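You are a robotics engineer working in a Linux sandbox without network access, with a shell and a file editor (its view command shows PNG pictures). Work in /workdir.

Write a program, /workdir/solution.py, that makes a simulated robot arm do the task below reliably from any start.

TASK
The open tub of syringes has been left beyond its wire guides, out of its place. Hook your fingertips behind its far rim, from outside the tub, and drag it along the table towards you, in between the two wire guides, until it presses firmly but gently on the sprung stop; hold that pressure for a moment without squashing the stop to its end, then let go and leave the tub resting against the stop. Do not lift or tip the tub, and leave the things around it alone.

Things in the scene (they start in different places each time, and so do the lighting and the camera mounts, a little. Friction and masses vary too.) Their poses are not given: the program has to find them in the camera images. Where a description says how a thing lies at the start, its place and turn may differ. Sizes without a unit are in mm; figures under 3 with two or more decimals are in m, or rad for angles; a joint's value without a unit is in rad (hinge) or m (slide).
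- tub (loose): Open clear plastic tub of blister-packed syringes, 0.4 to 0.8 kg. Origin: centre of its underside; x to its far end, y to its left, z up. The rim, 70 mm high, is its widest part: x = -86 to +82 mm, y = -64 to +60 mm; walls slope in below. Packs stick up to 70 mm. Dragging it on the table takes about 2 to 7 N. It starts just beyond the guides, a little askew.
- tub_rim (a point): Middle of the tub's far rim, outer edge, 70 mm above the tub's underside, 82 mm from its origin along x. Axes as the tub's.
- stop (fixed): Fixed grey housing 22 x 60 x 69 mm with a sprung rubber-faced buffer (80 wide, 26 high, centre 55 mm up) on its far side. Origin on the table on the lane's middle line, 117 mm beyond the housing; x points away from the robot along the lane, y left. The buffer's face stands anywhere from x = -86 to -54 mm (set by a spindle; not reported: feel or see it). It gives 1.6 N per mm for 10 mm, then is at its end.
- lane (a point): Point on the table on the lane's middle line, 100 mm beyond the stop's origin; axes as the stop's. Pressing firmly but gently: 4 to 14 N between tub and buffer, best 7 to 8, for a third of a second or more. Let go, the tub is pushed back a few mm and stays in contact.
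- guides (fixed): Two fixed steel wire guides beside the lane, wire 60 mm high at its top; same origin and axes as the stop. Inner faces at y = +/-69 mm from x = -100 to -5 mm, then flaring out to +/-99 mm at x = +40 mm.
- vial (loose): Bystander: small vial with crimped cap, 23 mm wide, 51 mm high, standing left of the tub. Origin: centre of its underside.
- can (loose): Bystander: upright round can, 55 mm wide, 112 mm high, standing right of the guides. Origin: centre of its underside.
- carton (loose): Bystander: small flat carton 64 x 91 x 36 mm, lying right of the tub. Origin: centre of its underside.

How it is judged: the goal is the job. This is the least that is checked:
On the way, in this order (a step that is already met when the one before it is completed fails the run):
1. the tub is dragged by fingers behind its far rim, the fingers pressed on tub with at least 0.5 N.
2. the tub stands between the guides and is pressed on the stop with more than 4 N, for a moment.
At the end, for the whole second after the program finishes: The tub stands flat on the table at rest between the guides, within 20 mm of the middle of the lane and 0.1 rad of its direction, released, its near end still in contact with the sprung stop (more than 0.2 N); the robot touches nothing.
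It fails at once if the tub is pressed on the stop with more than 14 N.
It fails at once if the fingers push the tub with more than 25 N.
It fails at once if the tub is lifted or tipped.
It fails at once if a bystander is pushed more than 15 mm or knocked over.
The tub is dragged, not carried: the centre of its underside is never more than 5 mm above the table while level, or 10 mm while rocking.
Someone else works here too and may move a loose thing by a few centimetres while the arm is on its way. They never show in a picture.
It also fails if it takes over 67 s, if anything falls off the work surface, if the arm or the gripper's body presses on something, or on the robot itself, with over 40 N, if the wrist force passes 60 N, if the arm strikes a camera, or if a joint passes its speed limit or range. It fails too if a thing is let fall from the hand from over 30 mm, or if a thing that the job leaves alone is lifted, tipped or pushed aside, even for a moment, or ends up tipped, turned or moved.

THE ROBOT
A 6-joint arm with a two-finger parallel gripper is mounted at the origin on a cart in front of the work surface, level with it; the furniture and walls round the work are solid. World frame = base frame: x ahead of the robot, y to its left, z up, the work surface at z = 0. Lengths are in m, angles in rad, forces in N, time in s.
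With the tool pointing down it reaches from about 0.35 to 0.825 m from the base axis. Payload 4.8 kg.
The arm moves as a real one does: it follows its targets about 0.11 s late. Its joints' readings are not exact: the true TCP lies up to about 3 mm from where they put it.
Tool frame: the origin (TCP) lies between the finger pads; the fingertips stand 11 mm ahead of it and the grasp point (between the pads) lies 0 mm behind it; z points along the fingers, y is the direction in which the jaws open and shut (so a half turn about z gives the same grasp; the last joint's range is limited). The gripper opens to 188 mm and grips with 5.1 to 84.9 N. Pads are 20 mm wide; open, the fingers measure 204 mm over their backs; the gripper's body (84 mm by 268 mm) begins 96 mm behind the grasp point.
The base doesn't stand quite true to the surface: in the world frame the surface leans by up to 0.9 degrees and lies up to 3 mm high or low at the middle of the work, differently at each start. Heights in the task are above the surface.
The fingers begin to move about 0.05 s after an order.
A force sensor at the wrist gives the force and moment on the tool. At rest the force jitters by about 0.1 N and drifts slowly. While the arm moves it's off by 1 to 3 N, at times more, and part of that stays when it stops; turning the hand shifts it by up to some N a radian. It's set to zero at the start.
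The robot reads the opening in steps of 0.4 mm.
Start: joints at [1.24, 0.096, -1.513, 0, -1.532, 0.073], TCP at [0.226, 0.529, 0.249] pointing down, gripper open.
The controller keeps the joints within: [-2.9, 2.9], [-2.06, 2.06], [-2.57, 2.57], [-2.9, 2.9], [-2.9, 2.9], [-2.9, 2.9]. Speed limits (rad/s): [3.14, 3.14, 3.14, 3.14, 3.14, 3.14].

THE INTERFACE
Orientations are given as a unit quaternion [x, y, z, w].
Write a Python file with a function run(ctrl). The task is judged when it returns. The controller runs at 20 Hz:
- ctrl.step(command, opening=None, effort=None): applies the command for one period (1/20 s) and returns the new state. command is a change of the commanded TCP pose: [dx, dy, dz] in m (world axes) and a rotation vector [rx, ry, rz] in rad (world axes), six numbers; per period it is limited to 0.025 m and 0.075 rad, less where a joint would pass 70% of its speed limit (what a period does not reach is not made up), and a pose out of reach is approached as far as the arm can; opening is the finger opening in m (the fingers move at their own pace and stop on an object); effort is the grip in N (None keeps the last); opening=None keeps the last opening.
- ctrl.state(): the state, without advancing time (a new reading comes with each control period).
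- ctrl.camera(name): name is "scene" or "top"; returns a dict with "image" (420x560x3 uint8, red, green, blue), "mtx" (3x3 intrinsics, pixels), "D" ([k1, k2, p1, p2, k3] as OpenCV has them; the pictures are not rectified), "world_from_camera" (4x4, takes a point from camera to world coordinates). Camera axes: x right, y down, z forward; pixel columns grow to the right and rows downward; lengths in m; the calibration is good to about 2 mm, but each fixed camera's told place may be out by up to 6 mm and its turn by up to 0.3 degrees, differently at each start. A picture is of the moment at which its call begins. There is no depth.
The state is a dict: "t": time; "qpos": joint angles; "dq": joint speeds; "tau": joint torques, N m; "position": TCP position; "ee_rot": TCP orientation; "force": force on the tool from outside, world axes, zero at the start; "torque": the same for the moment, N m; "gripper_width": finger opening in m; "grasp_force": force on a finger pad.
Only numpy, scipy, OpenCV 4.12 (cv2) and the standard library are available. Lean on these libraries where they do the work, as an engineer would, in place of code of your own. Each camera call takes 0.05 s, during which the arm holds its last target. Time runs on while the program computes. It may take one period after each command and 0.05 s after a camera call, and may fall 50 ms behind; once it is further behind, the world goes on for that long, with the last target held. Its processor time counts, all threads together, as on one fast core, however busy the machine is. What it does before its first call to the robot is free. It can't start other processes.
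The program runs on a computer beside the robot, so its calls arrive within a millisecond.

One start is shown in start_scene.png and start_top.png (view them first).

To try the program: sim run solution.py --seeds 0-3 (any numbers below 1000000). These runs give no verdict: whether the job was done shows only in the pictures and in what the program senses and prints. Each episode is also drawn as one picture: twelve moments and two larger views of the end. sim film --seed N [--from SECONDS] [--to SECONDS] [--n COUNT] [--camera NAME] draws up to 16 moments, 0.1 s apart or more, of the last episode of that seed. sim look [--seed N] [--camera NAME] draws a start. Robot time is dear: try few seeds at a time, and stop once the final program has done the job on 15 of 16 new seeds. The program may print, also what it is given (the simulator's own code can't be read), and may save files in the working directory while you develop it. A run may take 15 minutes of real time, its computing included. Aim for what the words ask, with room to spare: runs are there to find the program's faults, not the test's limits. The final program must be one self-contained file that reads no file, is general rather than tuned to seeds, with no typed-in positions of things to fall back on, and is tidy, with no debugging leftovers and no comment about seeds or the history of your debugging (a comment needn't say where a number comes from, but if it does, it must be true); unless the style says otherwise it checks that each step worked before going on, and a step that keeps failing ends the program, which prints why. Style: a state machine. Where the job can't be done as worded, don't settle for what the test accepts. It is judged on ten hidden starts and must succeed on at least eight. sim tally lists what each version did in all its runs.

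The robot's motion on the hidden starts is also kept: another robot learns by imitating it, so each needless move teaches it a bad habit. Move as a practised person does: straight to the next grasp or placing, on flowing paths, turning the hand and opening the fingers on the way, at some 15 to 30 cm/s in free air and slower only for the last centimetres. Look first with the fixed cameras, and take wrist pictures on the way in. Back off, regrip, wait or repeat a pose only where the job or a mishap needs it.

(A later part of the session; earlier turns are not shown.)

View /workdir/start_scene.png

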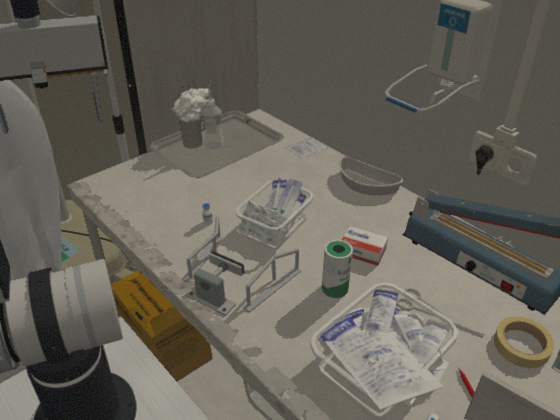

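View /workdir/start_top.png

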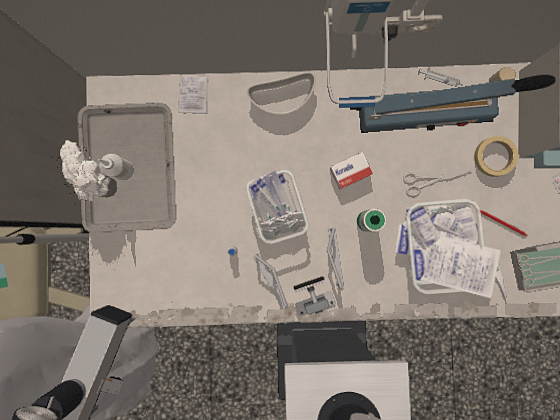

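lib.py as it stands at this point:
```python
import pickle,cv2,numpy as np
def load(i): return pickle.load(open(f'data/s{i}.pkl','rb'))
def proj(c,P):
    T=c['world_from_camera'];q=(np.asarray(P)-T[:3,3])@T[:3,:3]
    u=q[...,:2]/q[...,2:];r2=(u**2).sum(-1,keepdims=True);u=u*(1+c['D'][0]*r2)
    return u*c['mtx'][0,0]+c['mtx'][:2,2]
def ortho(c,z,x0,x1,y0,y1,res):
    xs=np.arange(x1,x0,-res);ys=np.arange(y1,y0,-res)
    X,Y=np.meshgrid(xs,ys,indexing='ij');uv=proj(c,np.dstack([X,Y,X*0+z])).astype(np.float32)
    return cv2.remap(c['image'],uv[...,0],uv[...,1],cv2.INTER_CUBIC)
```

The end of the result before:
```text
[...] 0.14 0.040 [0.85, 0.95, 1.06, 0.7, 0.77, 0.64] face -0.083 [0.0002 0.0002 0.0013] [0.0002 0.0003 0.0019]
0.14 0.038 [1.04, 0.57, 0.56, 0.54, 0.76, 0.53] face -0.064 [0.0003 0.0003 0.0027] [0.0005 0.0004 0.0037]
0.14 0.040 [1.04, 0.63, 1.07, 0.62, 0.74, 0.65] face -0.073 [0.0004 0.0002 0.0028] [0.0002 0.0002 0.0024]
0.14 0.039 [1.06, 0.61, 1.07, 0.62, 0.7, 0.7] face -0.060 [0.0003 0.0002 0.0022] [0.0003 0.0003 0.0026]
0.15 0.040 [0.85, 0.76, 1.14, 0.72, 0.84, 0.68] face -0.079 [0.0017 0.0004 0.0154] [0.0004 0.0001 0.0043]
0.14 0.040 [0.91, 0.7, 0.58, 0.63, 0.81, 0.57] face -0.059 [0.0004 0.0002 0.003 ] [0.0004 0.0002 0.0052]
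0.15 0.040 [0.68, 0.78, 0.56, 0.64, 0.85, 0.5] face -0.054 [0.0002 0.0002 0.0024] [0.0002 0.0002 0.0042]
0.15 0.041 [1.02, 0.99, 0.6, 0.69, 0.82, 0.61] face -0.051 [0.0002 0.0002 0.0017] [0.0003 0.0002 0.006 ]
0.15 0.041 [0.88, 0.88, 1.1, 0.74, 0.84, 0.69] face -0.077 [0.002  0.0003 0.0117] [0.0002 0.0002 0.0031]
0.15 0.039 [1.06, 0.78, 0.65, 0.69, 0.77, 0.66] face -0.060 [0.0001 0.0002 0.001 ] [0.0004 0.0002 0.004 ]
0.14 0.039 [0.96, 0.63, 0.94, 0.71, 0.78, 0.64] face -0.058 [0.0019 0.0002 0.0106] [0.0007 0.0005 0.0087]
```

```bash
cd /workdir; sim run dev.py --seeds 17 ; sim run dev.py --seeds 20-23 | grep -v drawn;  python3 pl.py -5 -3 v
```

View /workdir/a.png

```text
seed 17: ran (11.1 s, 0.1 s of it while the program computed)
  peaks (forces smoothed over 0.04 s; joint_speed as a share of its limit): {'wrist_N': 9.24, 'joint_speed': 0.15}
  printed:
      t 1.90 reach tub [ 0.121 -0.02   0.04 ] hand [-0.041  0.219  0.364] z 0.183
      t 2.65 reach tub [ 0.121 -0.02   0.039] hand [0.095 0.094 0.056] z 0.136
      t 3.70 hook tub [ 0.121 -0.021  0.043] hand [ 0.112  0.005 -0.002] z 0.058
      t 6.05 drag tub [ 0.013 -0.001  0.028] hand [ 0.096 -0.    -0.029] z 0.062
    held 7.6 N on the stop, beyond 1.5 N of sliding friction
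    creep 14.3 compress 4.2
      t 9.80 check tub [-0.002 -0.     0.006] hand [ 0.129 -0.001 -0.005] z 0.130
    the tub rests against the stop
    [1.02, 0.99, 0.6, 0.69, 0.82, 0.61, 0.99, 0.99, 0.99, 0.99, 0.97]
seed 17 drawn, picture: /workdir/pics/film_23_17.png
1 run
seed 20: ran (11.02 s, 0.22 s of it while the program computed)
  peaks (forces smoothed over 0.04 s; joint_speed as a share of its limit): {'wrist_N': 9.19, 'joint_speed': 0.15}
  printed:
      t 1.92 reach tub [ 0.126 -0.012 -0.106] hand [-0.052  0.202  0.404] z 0.184
      t 2.67 reach tub [ 0.126 -0.012 -0.111] hand [0.088 0.075 0.068] z 0.137
      t 3.67 hook tub [ 0.125 -0.012 -0.094] hand [ 0.111  0.001 -0.013] z 0.055
      t 5.87 drag tub [0.011 0.    0.014] hand [ 0.098 -0.002 -0.012] z 0.059
    held 7.6 N on the stop, beyond 1.4 N of sliding friction
    creep 14.2 compress 4.5
      t 9.67 check tub [-0.005 -0.001  0.015] hand [ 0.133 -0.001 -0.011] z 0.127
    the tub rests against the stop
    [0.8, 0.58, 0.74, 0.37, 0.77, 0.66, 0.59, 0.58, 0.6, 0.61, 0.65]
seed 21: ran (11.91 s, 0.21 s of it while the program computed)
  peaks (forces smoothed over 0.04 s; joint_speed as a share of its limit): {'wrist_N': 9.31, 'joint_speed': 0.18}
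  printed:
      t 2.06 reach tub [0.148 0.005 0.065] hand [-0.065  0.205  0.378] z 0.182
      t 2.86 reach tub [0.148 0.005 0.058] hand [0.095 0.087 0.051] z 0.133
      t 3.91 hook tub [0.148 0.005 0.066] hand [ 0.115 -0.    -0.01 ] z 0.058
      t 6.91 drag tub [ 0.01   0.003 -0.006] hand [ 0.087 -0.002  0.002] z 0.060
    held 7.6 N on the stop, beyond 1.4 N of sliding friction
    creep 11.6 compress 3.8
      t 10.56 check tub [-0.002  0.003  0.004] hand [ 0.122 -0.004 -0.007] z 0.128
    the tub rests against the stop
    [0.94, 0.88, 0.72, 0.6, 0.89, 0.65, 0.87, 0.89, 0.89, 0.84, 0.85]
seed 22: ran (10.77 s, 0.17 s of it while the program computed)
  peaks (forces smoothed over 0.04 s; joint_speed as a share of its limit): {'wrist_N': 8.91, 'joint_speed': 0.15}
  printed:
      t 1.97 reach tub [ 0.115  0.002 -0.15 ] hand [-0.06   0.146  0.412] z 0.183
      t 2.77 reach tub [ 0.116  0.002 -0.146] hand [0.096 0.03  0.043] z 0.134
      t 3.62 hook tub [ 0.115  0.002 -0.149] hand [ 0.116  0.002 -0.002] z 0.058
      t 5.77 drag tub [0.015 0.005 0.011] hand [ 0.096 -0.003 -0.005] z 0.060
    held 7.6 N on the stop, beyond 1.2 N of sliding friction
    creep 13.7 compress 4.1
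      t 9.47 check tub [0.001 0.003 0.008] hand [ 0.13  -0.004 -0.008] z 0.128
    the tub rests against the stop
    [0.87, 0.86, 1.09, 0.71, 0.69, 0.63, 0.89, 0.85, 0.89, 0.87, 0.92]
seed 23: ran (11.09 s, 0.24 s of it while the program computed)
  peaks (forces smoothed over 0.04 s; joint_speed as a share of its limit): {'wrist_N': 8.79, 'joint_speed': 0.15}
  printed:
      t 1.99 reach tub [ 0.122 -0.003 -0.059] hand [-0.076  0.206  0.442] z 0.183
      t 2.74 reach tub [ 0.122 -0.003 -0.054] hand [0.088 0.105 0.068] z 0.136
      t 3.89 hook tub [ 0.123 -0.002 -0.061] hand [0.11  0.003 0.006] z 0.059
      t 6.19 drag tub [ 0.011  0.    -0.014] hand [0.093 0.    0.016] z 0.059
    held 7.6 N on the stop, beyond 1.0 N of sliding friction
    creep 13.2 compress 3.9
      t 9.74 check tub [-0.003 -0.    -0.012] hand [0.128 0.001 0.015] z 0.127
    the tub rests against the stop
    [1.01, 0.64, 1.11, 0.78, 0.79, 0.7, 0.66, 0.62, 0.64, 0.65, 0.64]
4 run
```

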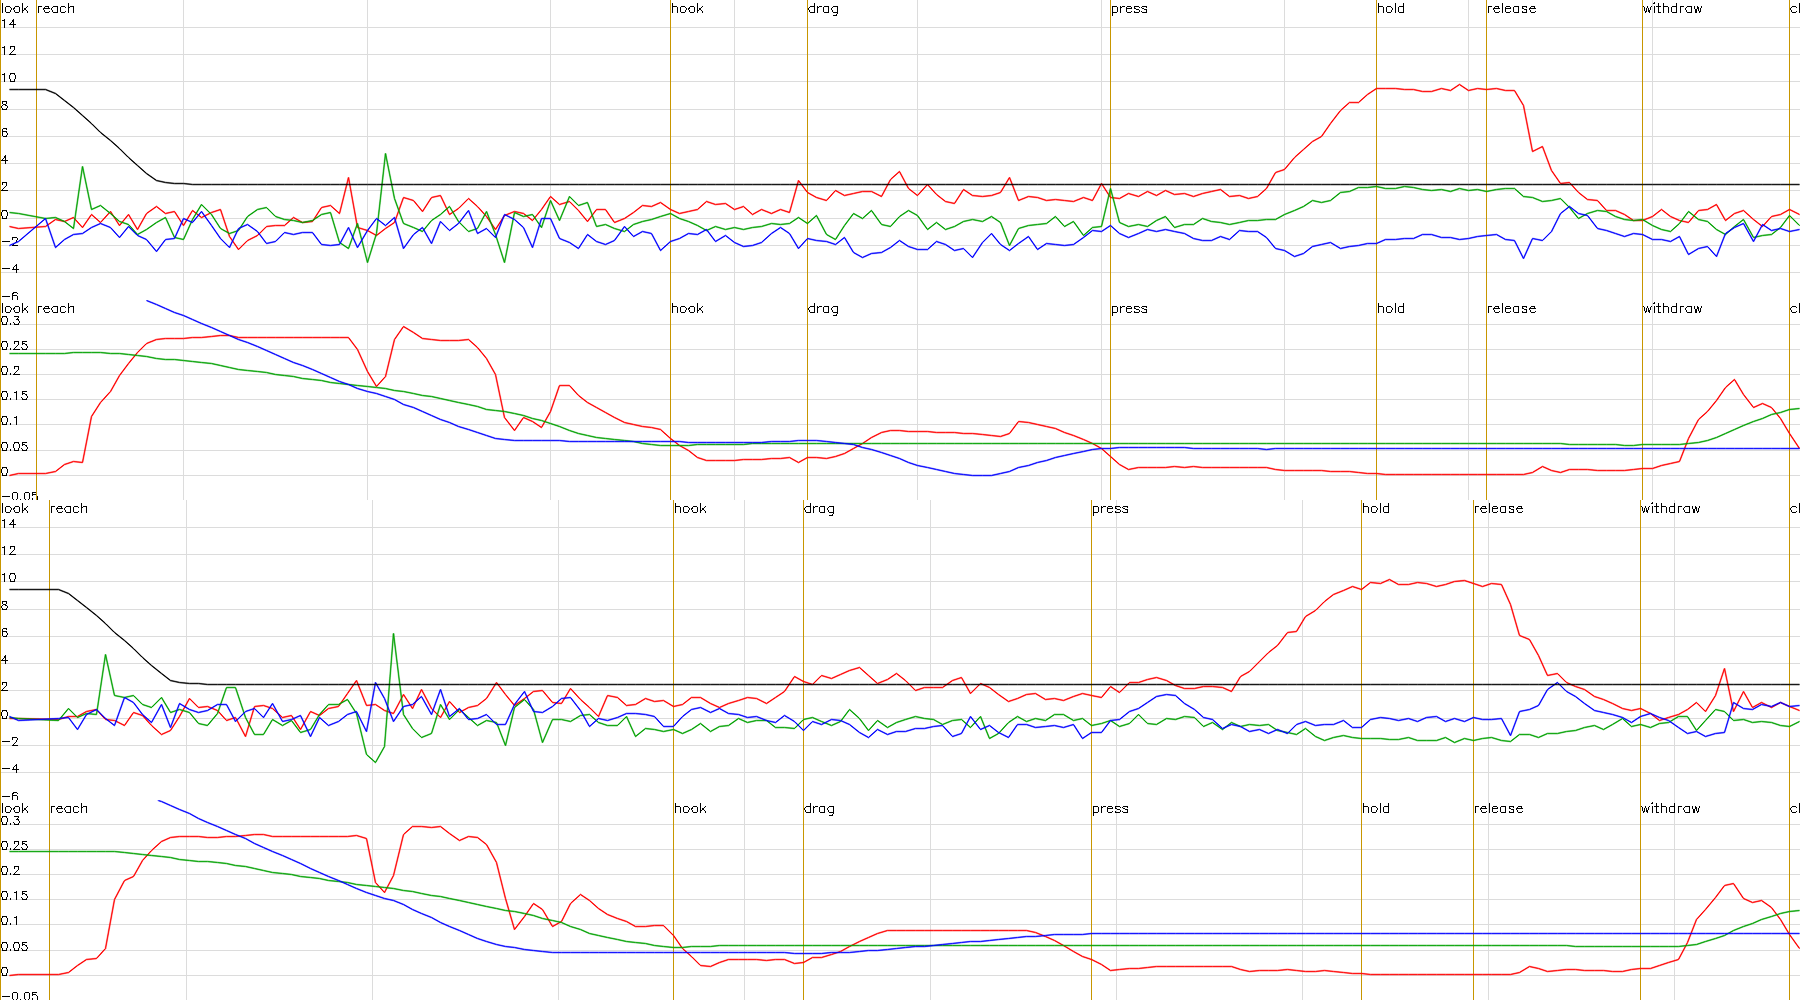

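```bash
cd /workdir; cat > t11.py <<'E'
from dev import *; from lib import load,proj; import glob,pickle,sys
V=[]
for f in sorted(glob.glob('data/r_*'))[int(sys.argv[1]):]:
    sh=pickle.load(open(f,'rb'))['shots'];a,b=sh[0][2],sh[1][2]
    FITS.clear();w=Layout(View(a),View(b))
    g=lambda c:cv2.cvtColor(c['image'],cv2.COLOR_RGB2GRAY)
    e=g(sh[-1][2]);V.append(cv2.resize(np.dstack([g(b),e,e])[140:350,150:420],None,fx=1.7,fy=1.7))
    if FITS[3]<.45:
        o=[]
        for c,l in ((b,w.lane+np.r_[w.oblique_bias[:2],0]),(a,w.lane)):
            im=cv2.resize(c['image'],None,fx=5,fy=5,interpolation=cv2.INTER_CUBIC)
            for u in proj(c,place(l,GUIDE_MODEL)):cv2.circle(im,tuple(((u+.5)*5).astype(int)),1,(255,0,0),-1)
            u=(proj(c,np.r_[l[:2],0])*5).astype(int);o.append(im[u[1]-400:u[1]+300,u[0]-400:u[0]+400])
        cv2.imwrite('b.png',np.hstack(o)[...,::-1]);print(f,FITS,w.oblique_bias)
while len(V)%4:V.append(V[0]*0)
cv2.imwrite('a.png',np.vstack([np.hstack(V[i:i+4]) for i in range(0,len(V),4)]))
E
python3 t11.py 0
```

View /workdir/a.png

View /workdir/b.png

```text
data/r_1799221555720.pkl [0.8, 0.58, 0.74, 0.37, 0.77, 0.66] [0.00464134 0.00406514 0.00285555]
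```

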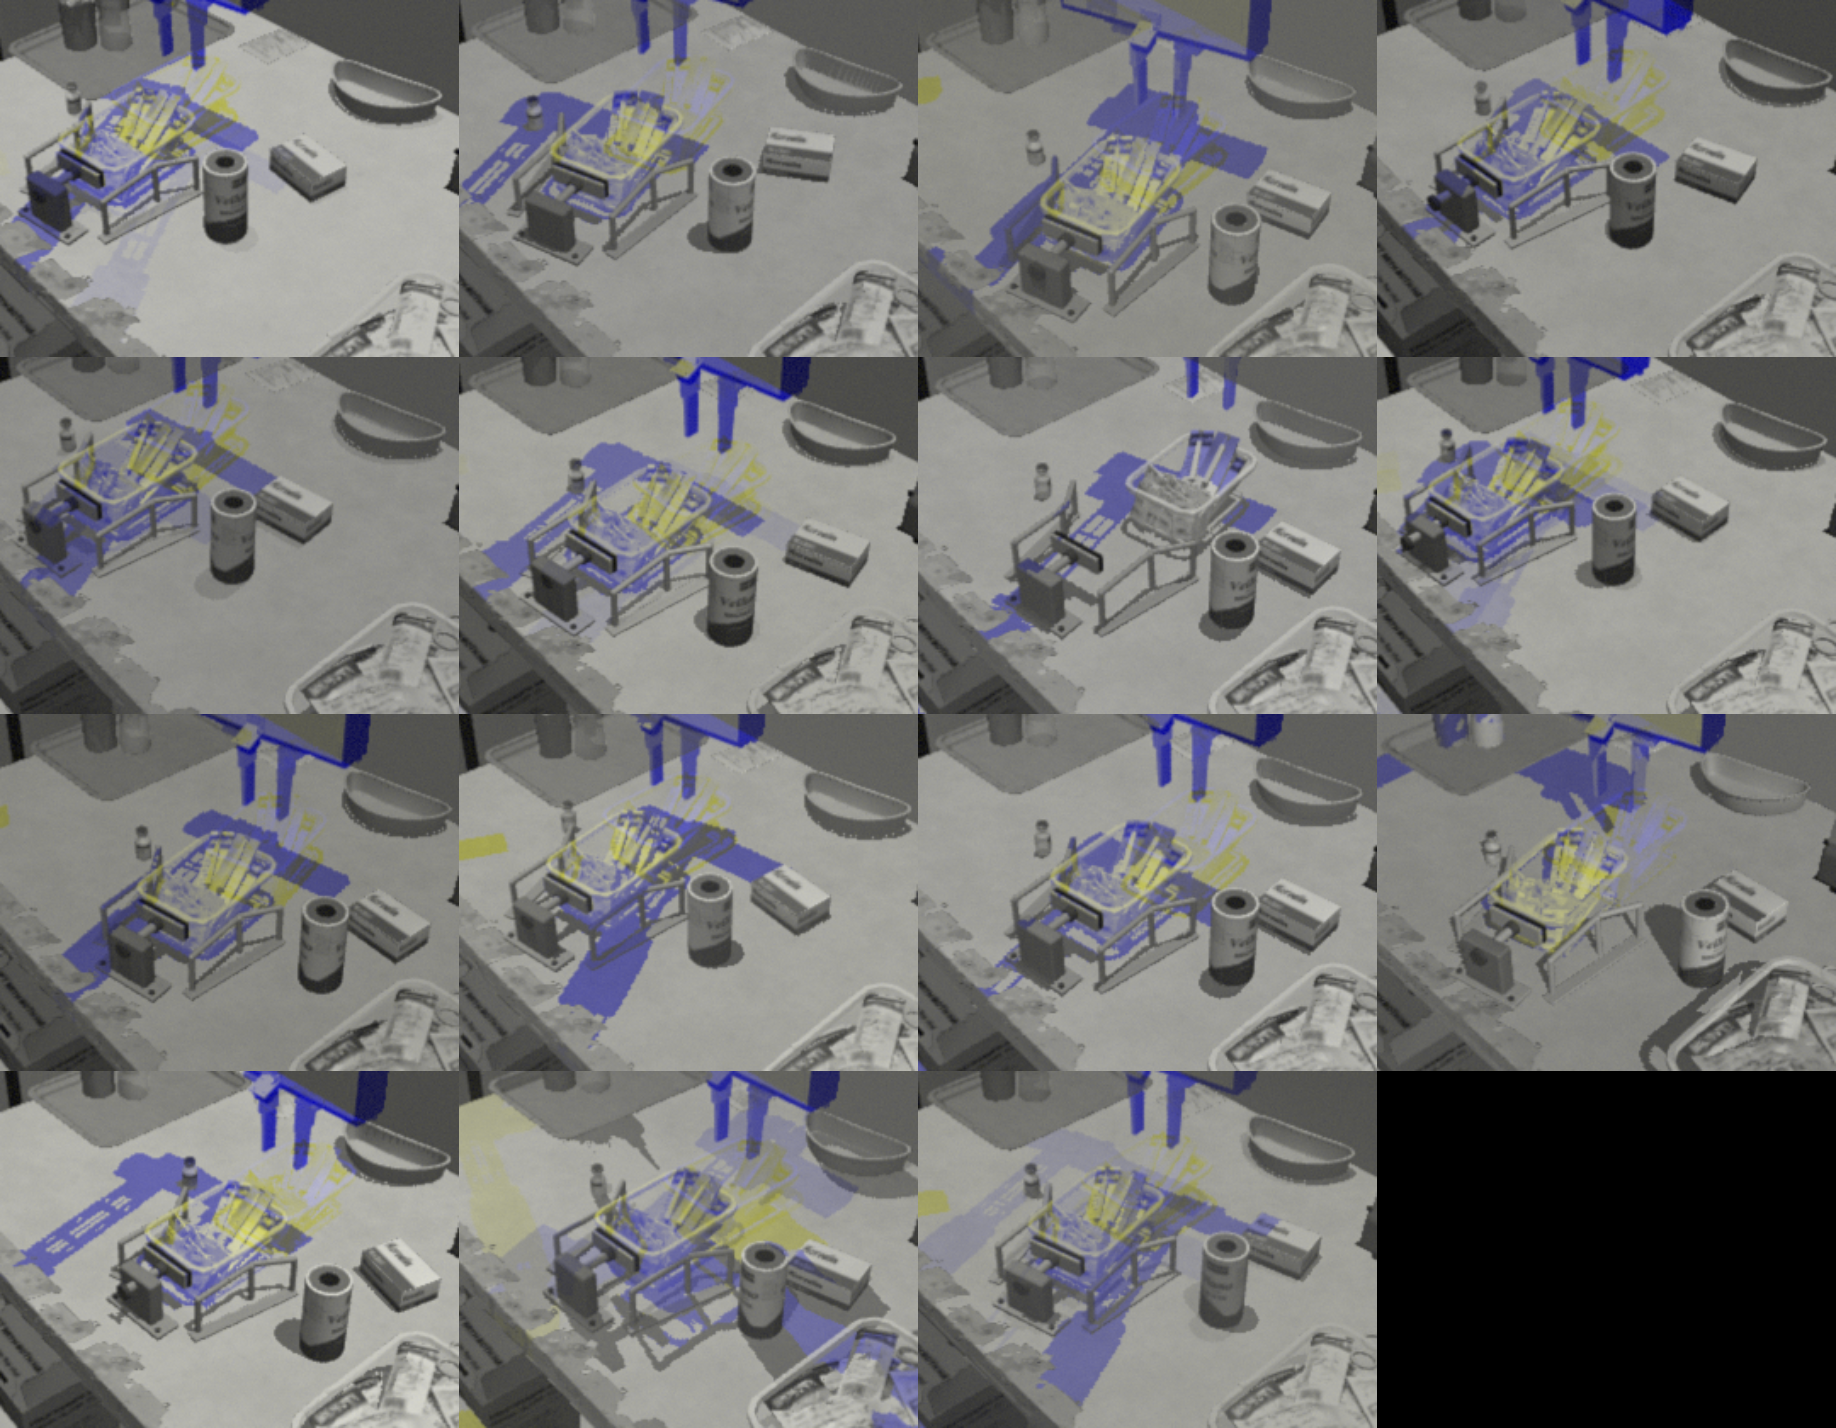

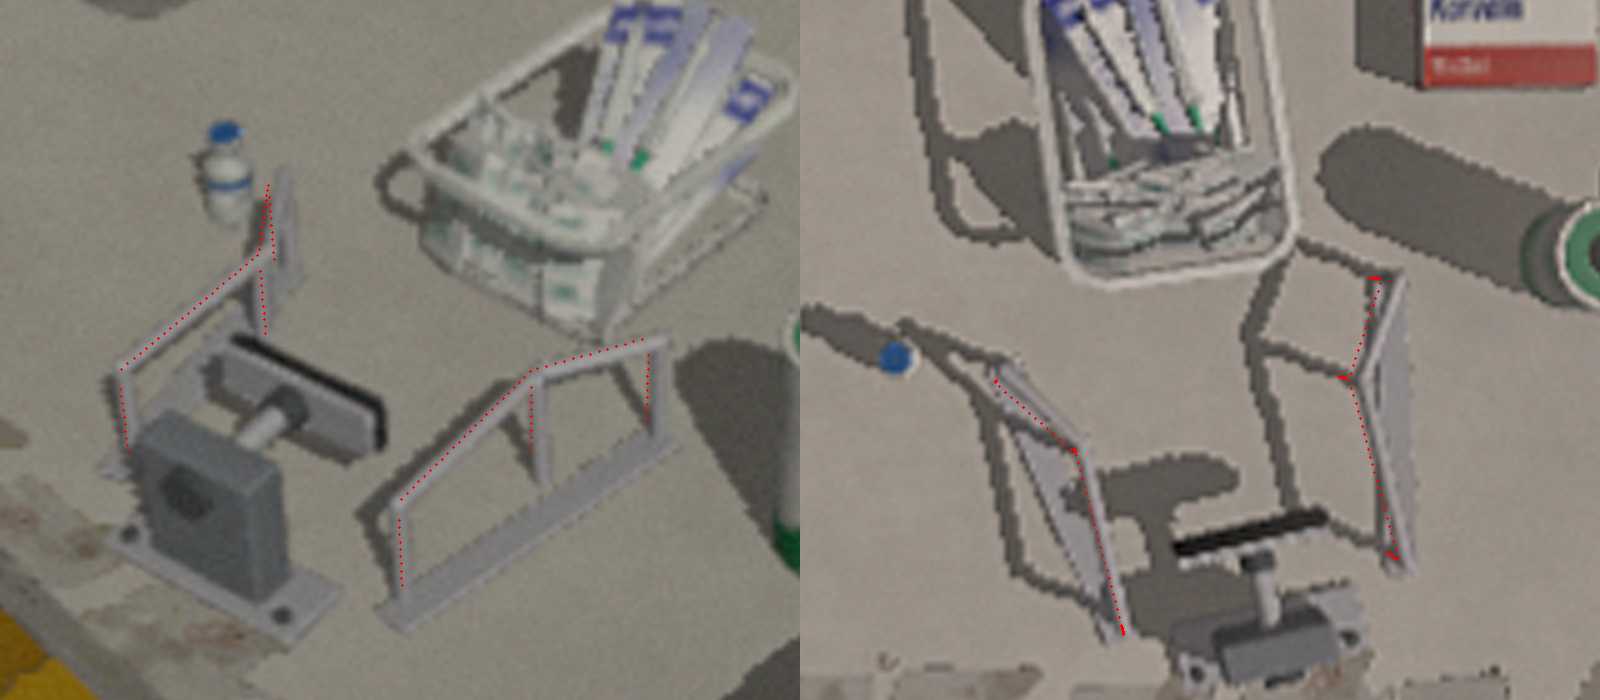

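```bash
cd /workdir; cat > t12.py <<'E'
from dev import *; from lib import load; import glob,pickle,time,dev
dev.MIN_FIT=0
np.set_printoptions(precision=3,suppress=True,linewidth=200)
S=[(load(i)['top'],load(i)['scene']) for i in range(12)]+[[s[2] for s in pickle.load(open(f,'rb'))['shots'][:2]] for f in sorted(glob.glob('data/r_*'))[2:]]
A=[]
for a,b in S:
    top,scene=View(a),View(b);w=Layout(top,scene)
    g0=w.lane+np.r_[w.oblique_bias[:2],0]/.65*.65
    bt=top.find('',top.buffer_model(),ahead(w.lane,w.face_x),(.02,.02,.1));bs=scene.find('',scene.buffer_model(),ahead(g0,w.face_x-.003),(.012,.012,.1),.0015);qs=FITS[-1]
    FITS.clear()
    ch=np.tanh(ridges(scene.blue-scene.green,.9,2.5)/.012);dk=scene.guide_model()[0][0]
    g1=scene.find('',[(dk,GUIDE_MODEL,1)],g0,(.03,.012,.06),.0015)
    g2=scene.find('',[(ch,GUIDE_MODEL,1)],g0,(.03,.012,.06),.0015)
    g3=scene.find('',[(dk+ch,GUIDE_MODEL,.7)],g0,(.03,.012,.06),.0015)
    r=np.r_[relative(g3,g1),relative(g3,g2),bt[2]-g3[2],bs[2]-g3[2],relative(g3,bs)[:2]];A.append(r)
    print(FITS,qs,r)
print(np.mean(A,0),np.std(A,0))
E
python3 t12.py
```

```text
[0.62, 0.74, 0.87] 0.61 [-0.003 -0.002 -0.001  0.003  0.003  0.011  0.019  0.    -0.057 -0.001]
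[0.58, 0.66, 0.8] 0.46 [-0.001 -0.002 -0.001  0.002  0.003  0.004  0.    -0.01  -0.07  -0.002]
[0.67, 0.64, 0.86] 0.7 [-0.001 -0.001 -0.007  0.002  0.003  0.002  0.005 -0.014 -0.079 -0.002]
[0.73, 0.82, 0.98] 0.64 [ 0.    -0.001 -0.01   0.003  0.003  0.005  0.015 -0.015 -0.062 -0.001]
[0.73, 0.89, 1.06] 0.65 [-0.001 -0.001 -0.004  0.002  0.003  0.005 -0.002 -0.014 -0.067 -0.002]
[0.7, 0.86, 1.02] 0.52 [-0.    -0.001 -0.007  0.002  0.003  0.009 -0.003 -0.001 -0.073 -0.001]
[0.67, 0.82, 0.93] 0.6 [-0.001 -0.001 -0.004  0.003  0.003  0.009 -0.005 -0.003 -0.064 -0.   ]
[0.72, 0.43, 0.76] 0.52 [ 0.    -0.001 -0.006  0.002  0.002  0.009  0.027 -0.016 -0.087 -0.001]
[0.67, 0.7, 0.84] 0.64 [-0.001 -0.001 -0.004  0.003  0.003  0.009 -0.    -0.006 -0.06   0.   ]
[0.7, 0.86, 0.96] 0.48 [-0.    -0.001 -0.007  0.004  0.004  0.011 -0.016  0.003 -0.088 -0.001]
[0.54, 0.83, 0.89] 0.46 [-0.002 -0.002 -0.001  0.002  0.001  0.004  0.018 -0.008 -0.072 -0.001]
[0.62, 0.72, 0.85] 0.71 [ 0.001 -0.002 -0.024  0.002  0.002 -0.003 -0.017 -0.008 -0.077 -0.001]
[0.62, 0.79, 0.88] 0.45 [-0.001 -0.002  0.     0.001  0.003  0.011 -0.007 -0.002 -0.07  -0.001]
[0.72, 0.4, 0.72] 0.76 [-0.001 -0.001 -0.003  0.004  0.003 -0.004 -0.025 -0.016 -0.087 -0.001]
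[0.63, 0.31, 0.63] 0.65 [ 0.001 -0.001 -0.008  0.002  0.003  0.    -0.002 -0.008 -0.063 -0.001]
[0.64, 0.73, 0.82] 0.73 [-0.    -0.001 -0.009  0.004  0.003  0.008  0.007 -0.021 -0.059 -0.   ]
[0.69, 0.79, 0.97] 0.66 [-0.001 -0.001 -0.003  0.002  0.002  0.006 -0.005 -0.015 -0.06  -0.001]
[0.74, 0.34, 0.71] 0.65 [-0.001 -0.001 -0.003  0.003  0.004  0.011  0.015 -0.003 -0.084 -0.   ]
[0.69, 0.43, 0.71] 0.67 [-0.    -0.001 -0.003  0.002  0.003  0.014  0.011 -0.    -0.066 -0.   ]
[0.71, 0.82, 1.0] 0.5 [-0.    -0.001 -0.003  0.002  0.003  0.001 -0.011 -0.013 -0.066 -0.   ]
[0.69, 0.79, 0.97] 0.66 [-0.001 -0.001 -0.003  0.002  0.002  0.006 -0.005 -0.015 -0.06  -0.001]
[0.36, 0.82, 0.45] 0.7 [-0.008  0.005  0.049 -0.004 -0.003  0.016 -0.008  0.014 -0.075 -0.008]
[0.6, 0.72, 0.87] 0.68 [-0.001 -0.001 -0.004  0.002  0.002  0.005 -0.019 -0.006 -0.082 -0.001]
[0.78, 0.88, 1.12] 0.53 [-0.    -0.001 -0.007  0.002  0.002  0.006 -0.002 -0.005 -0.06  -0.002]
[0.71, 0.76, 0.92] 0.45 [-0.001 -0.001 -0.     0.003  0.003  0.013  0.01   0.003 -0.067 -0.   ]
[-0.001 -0.001 -0.003  0.002  0.002  0.007 -0.    -0.007 -0.07  -0.001] [0.002 0.001 0.012 0.001 0.001 0.005 0.013 0.008 0.01  0.001]
```

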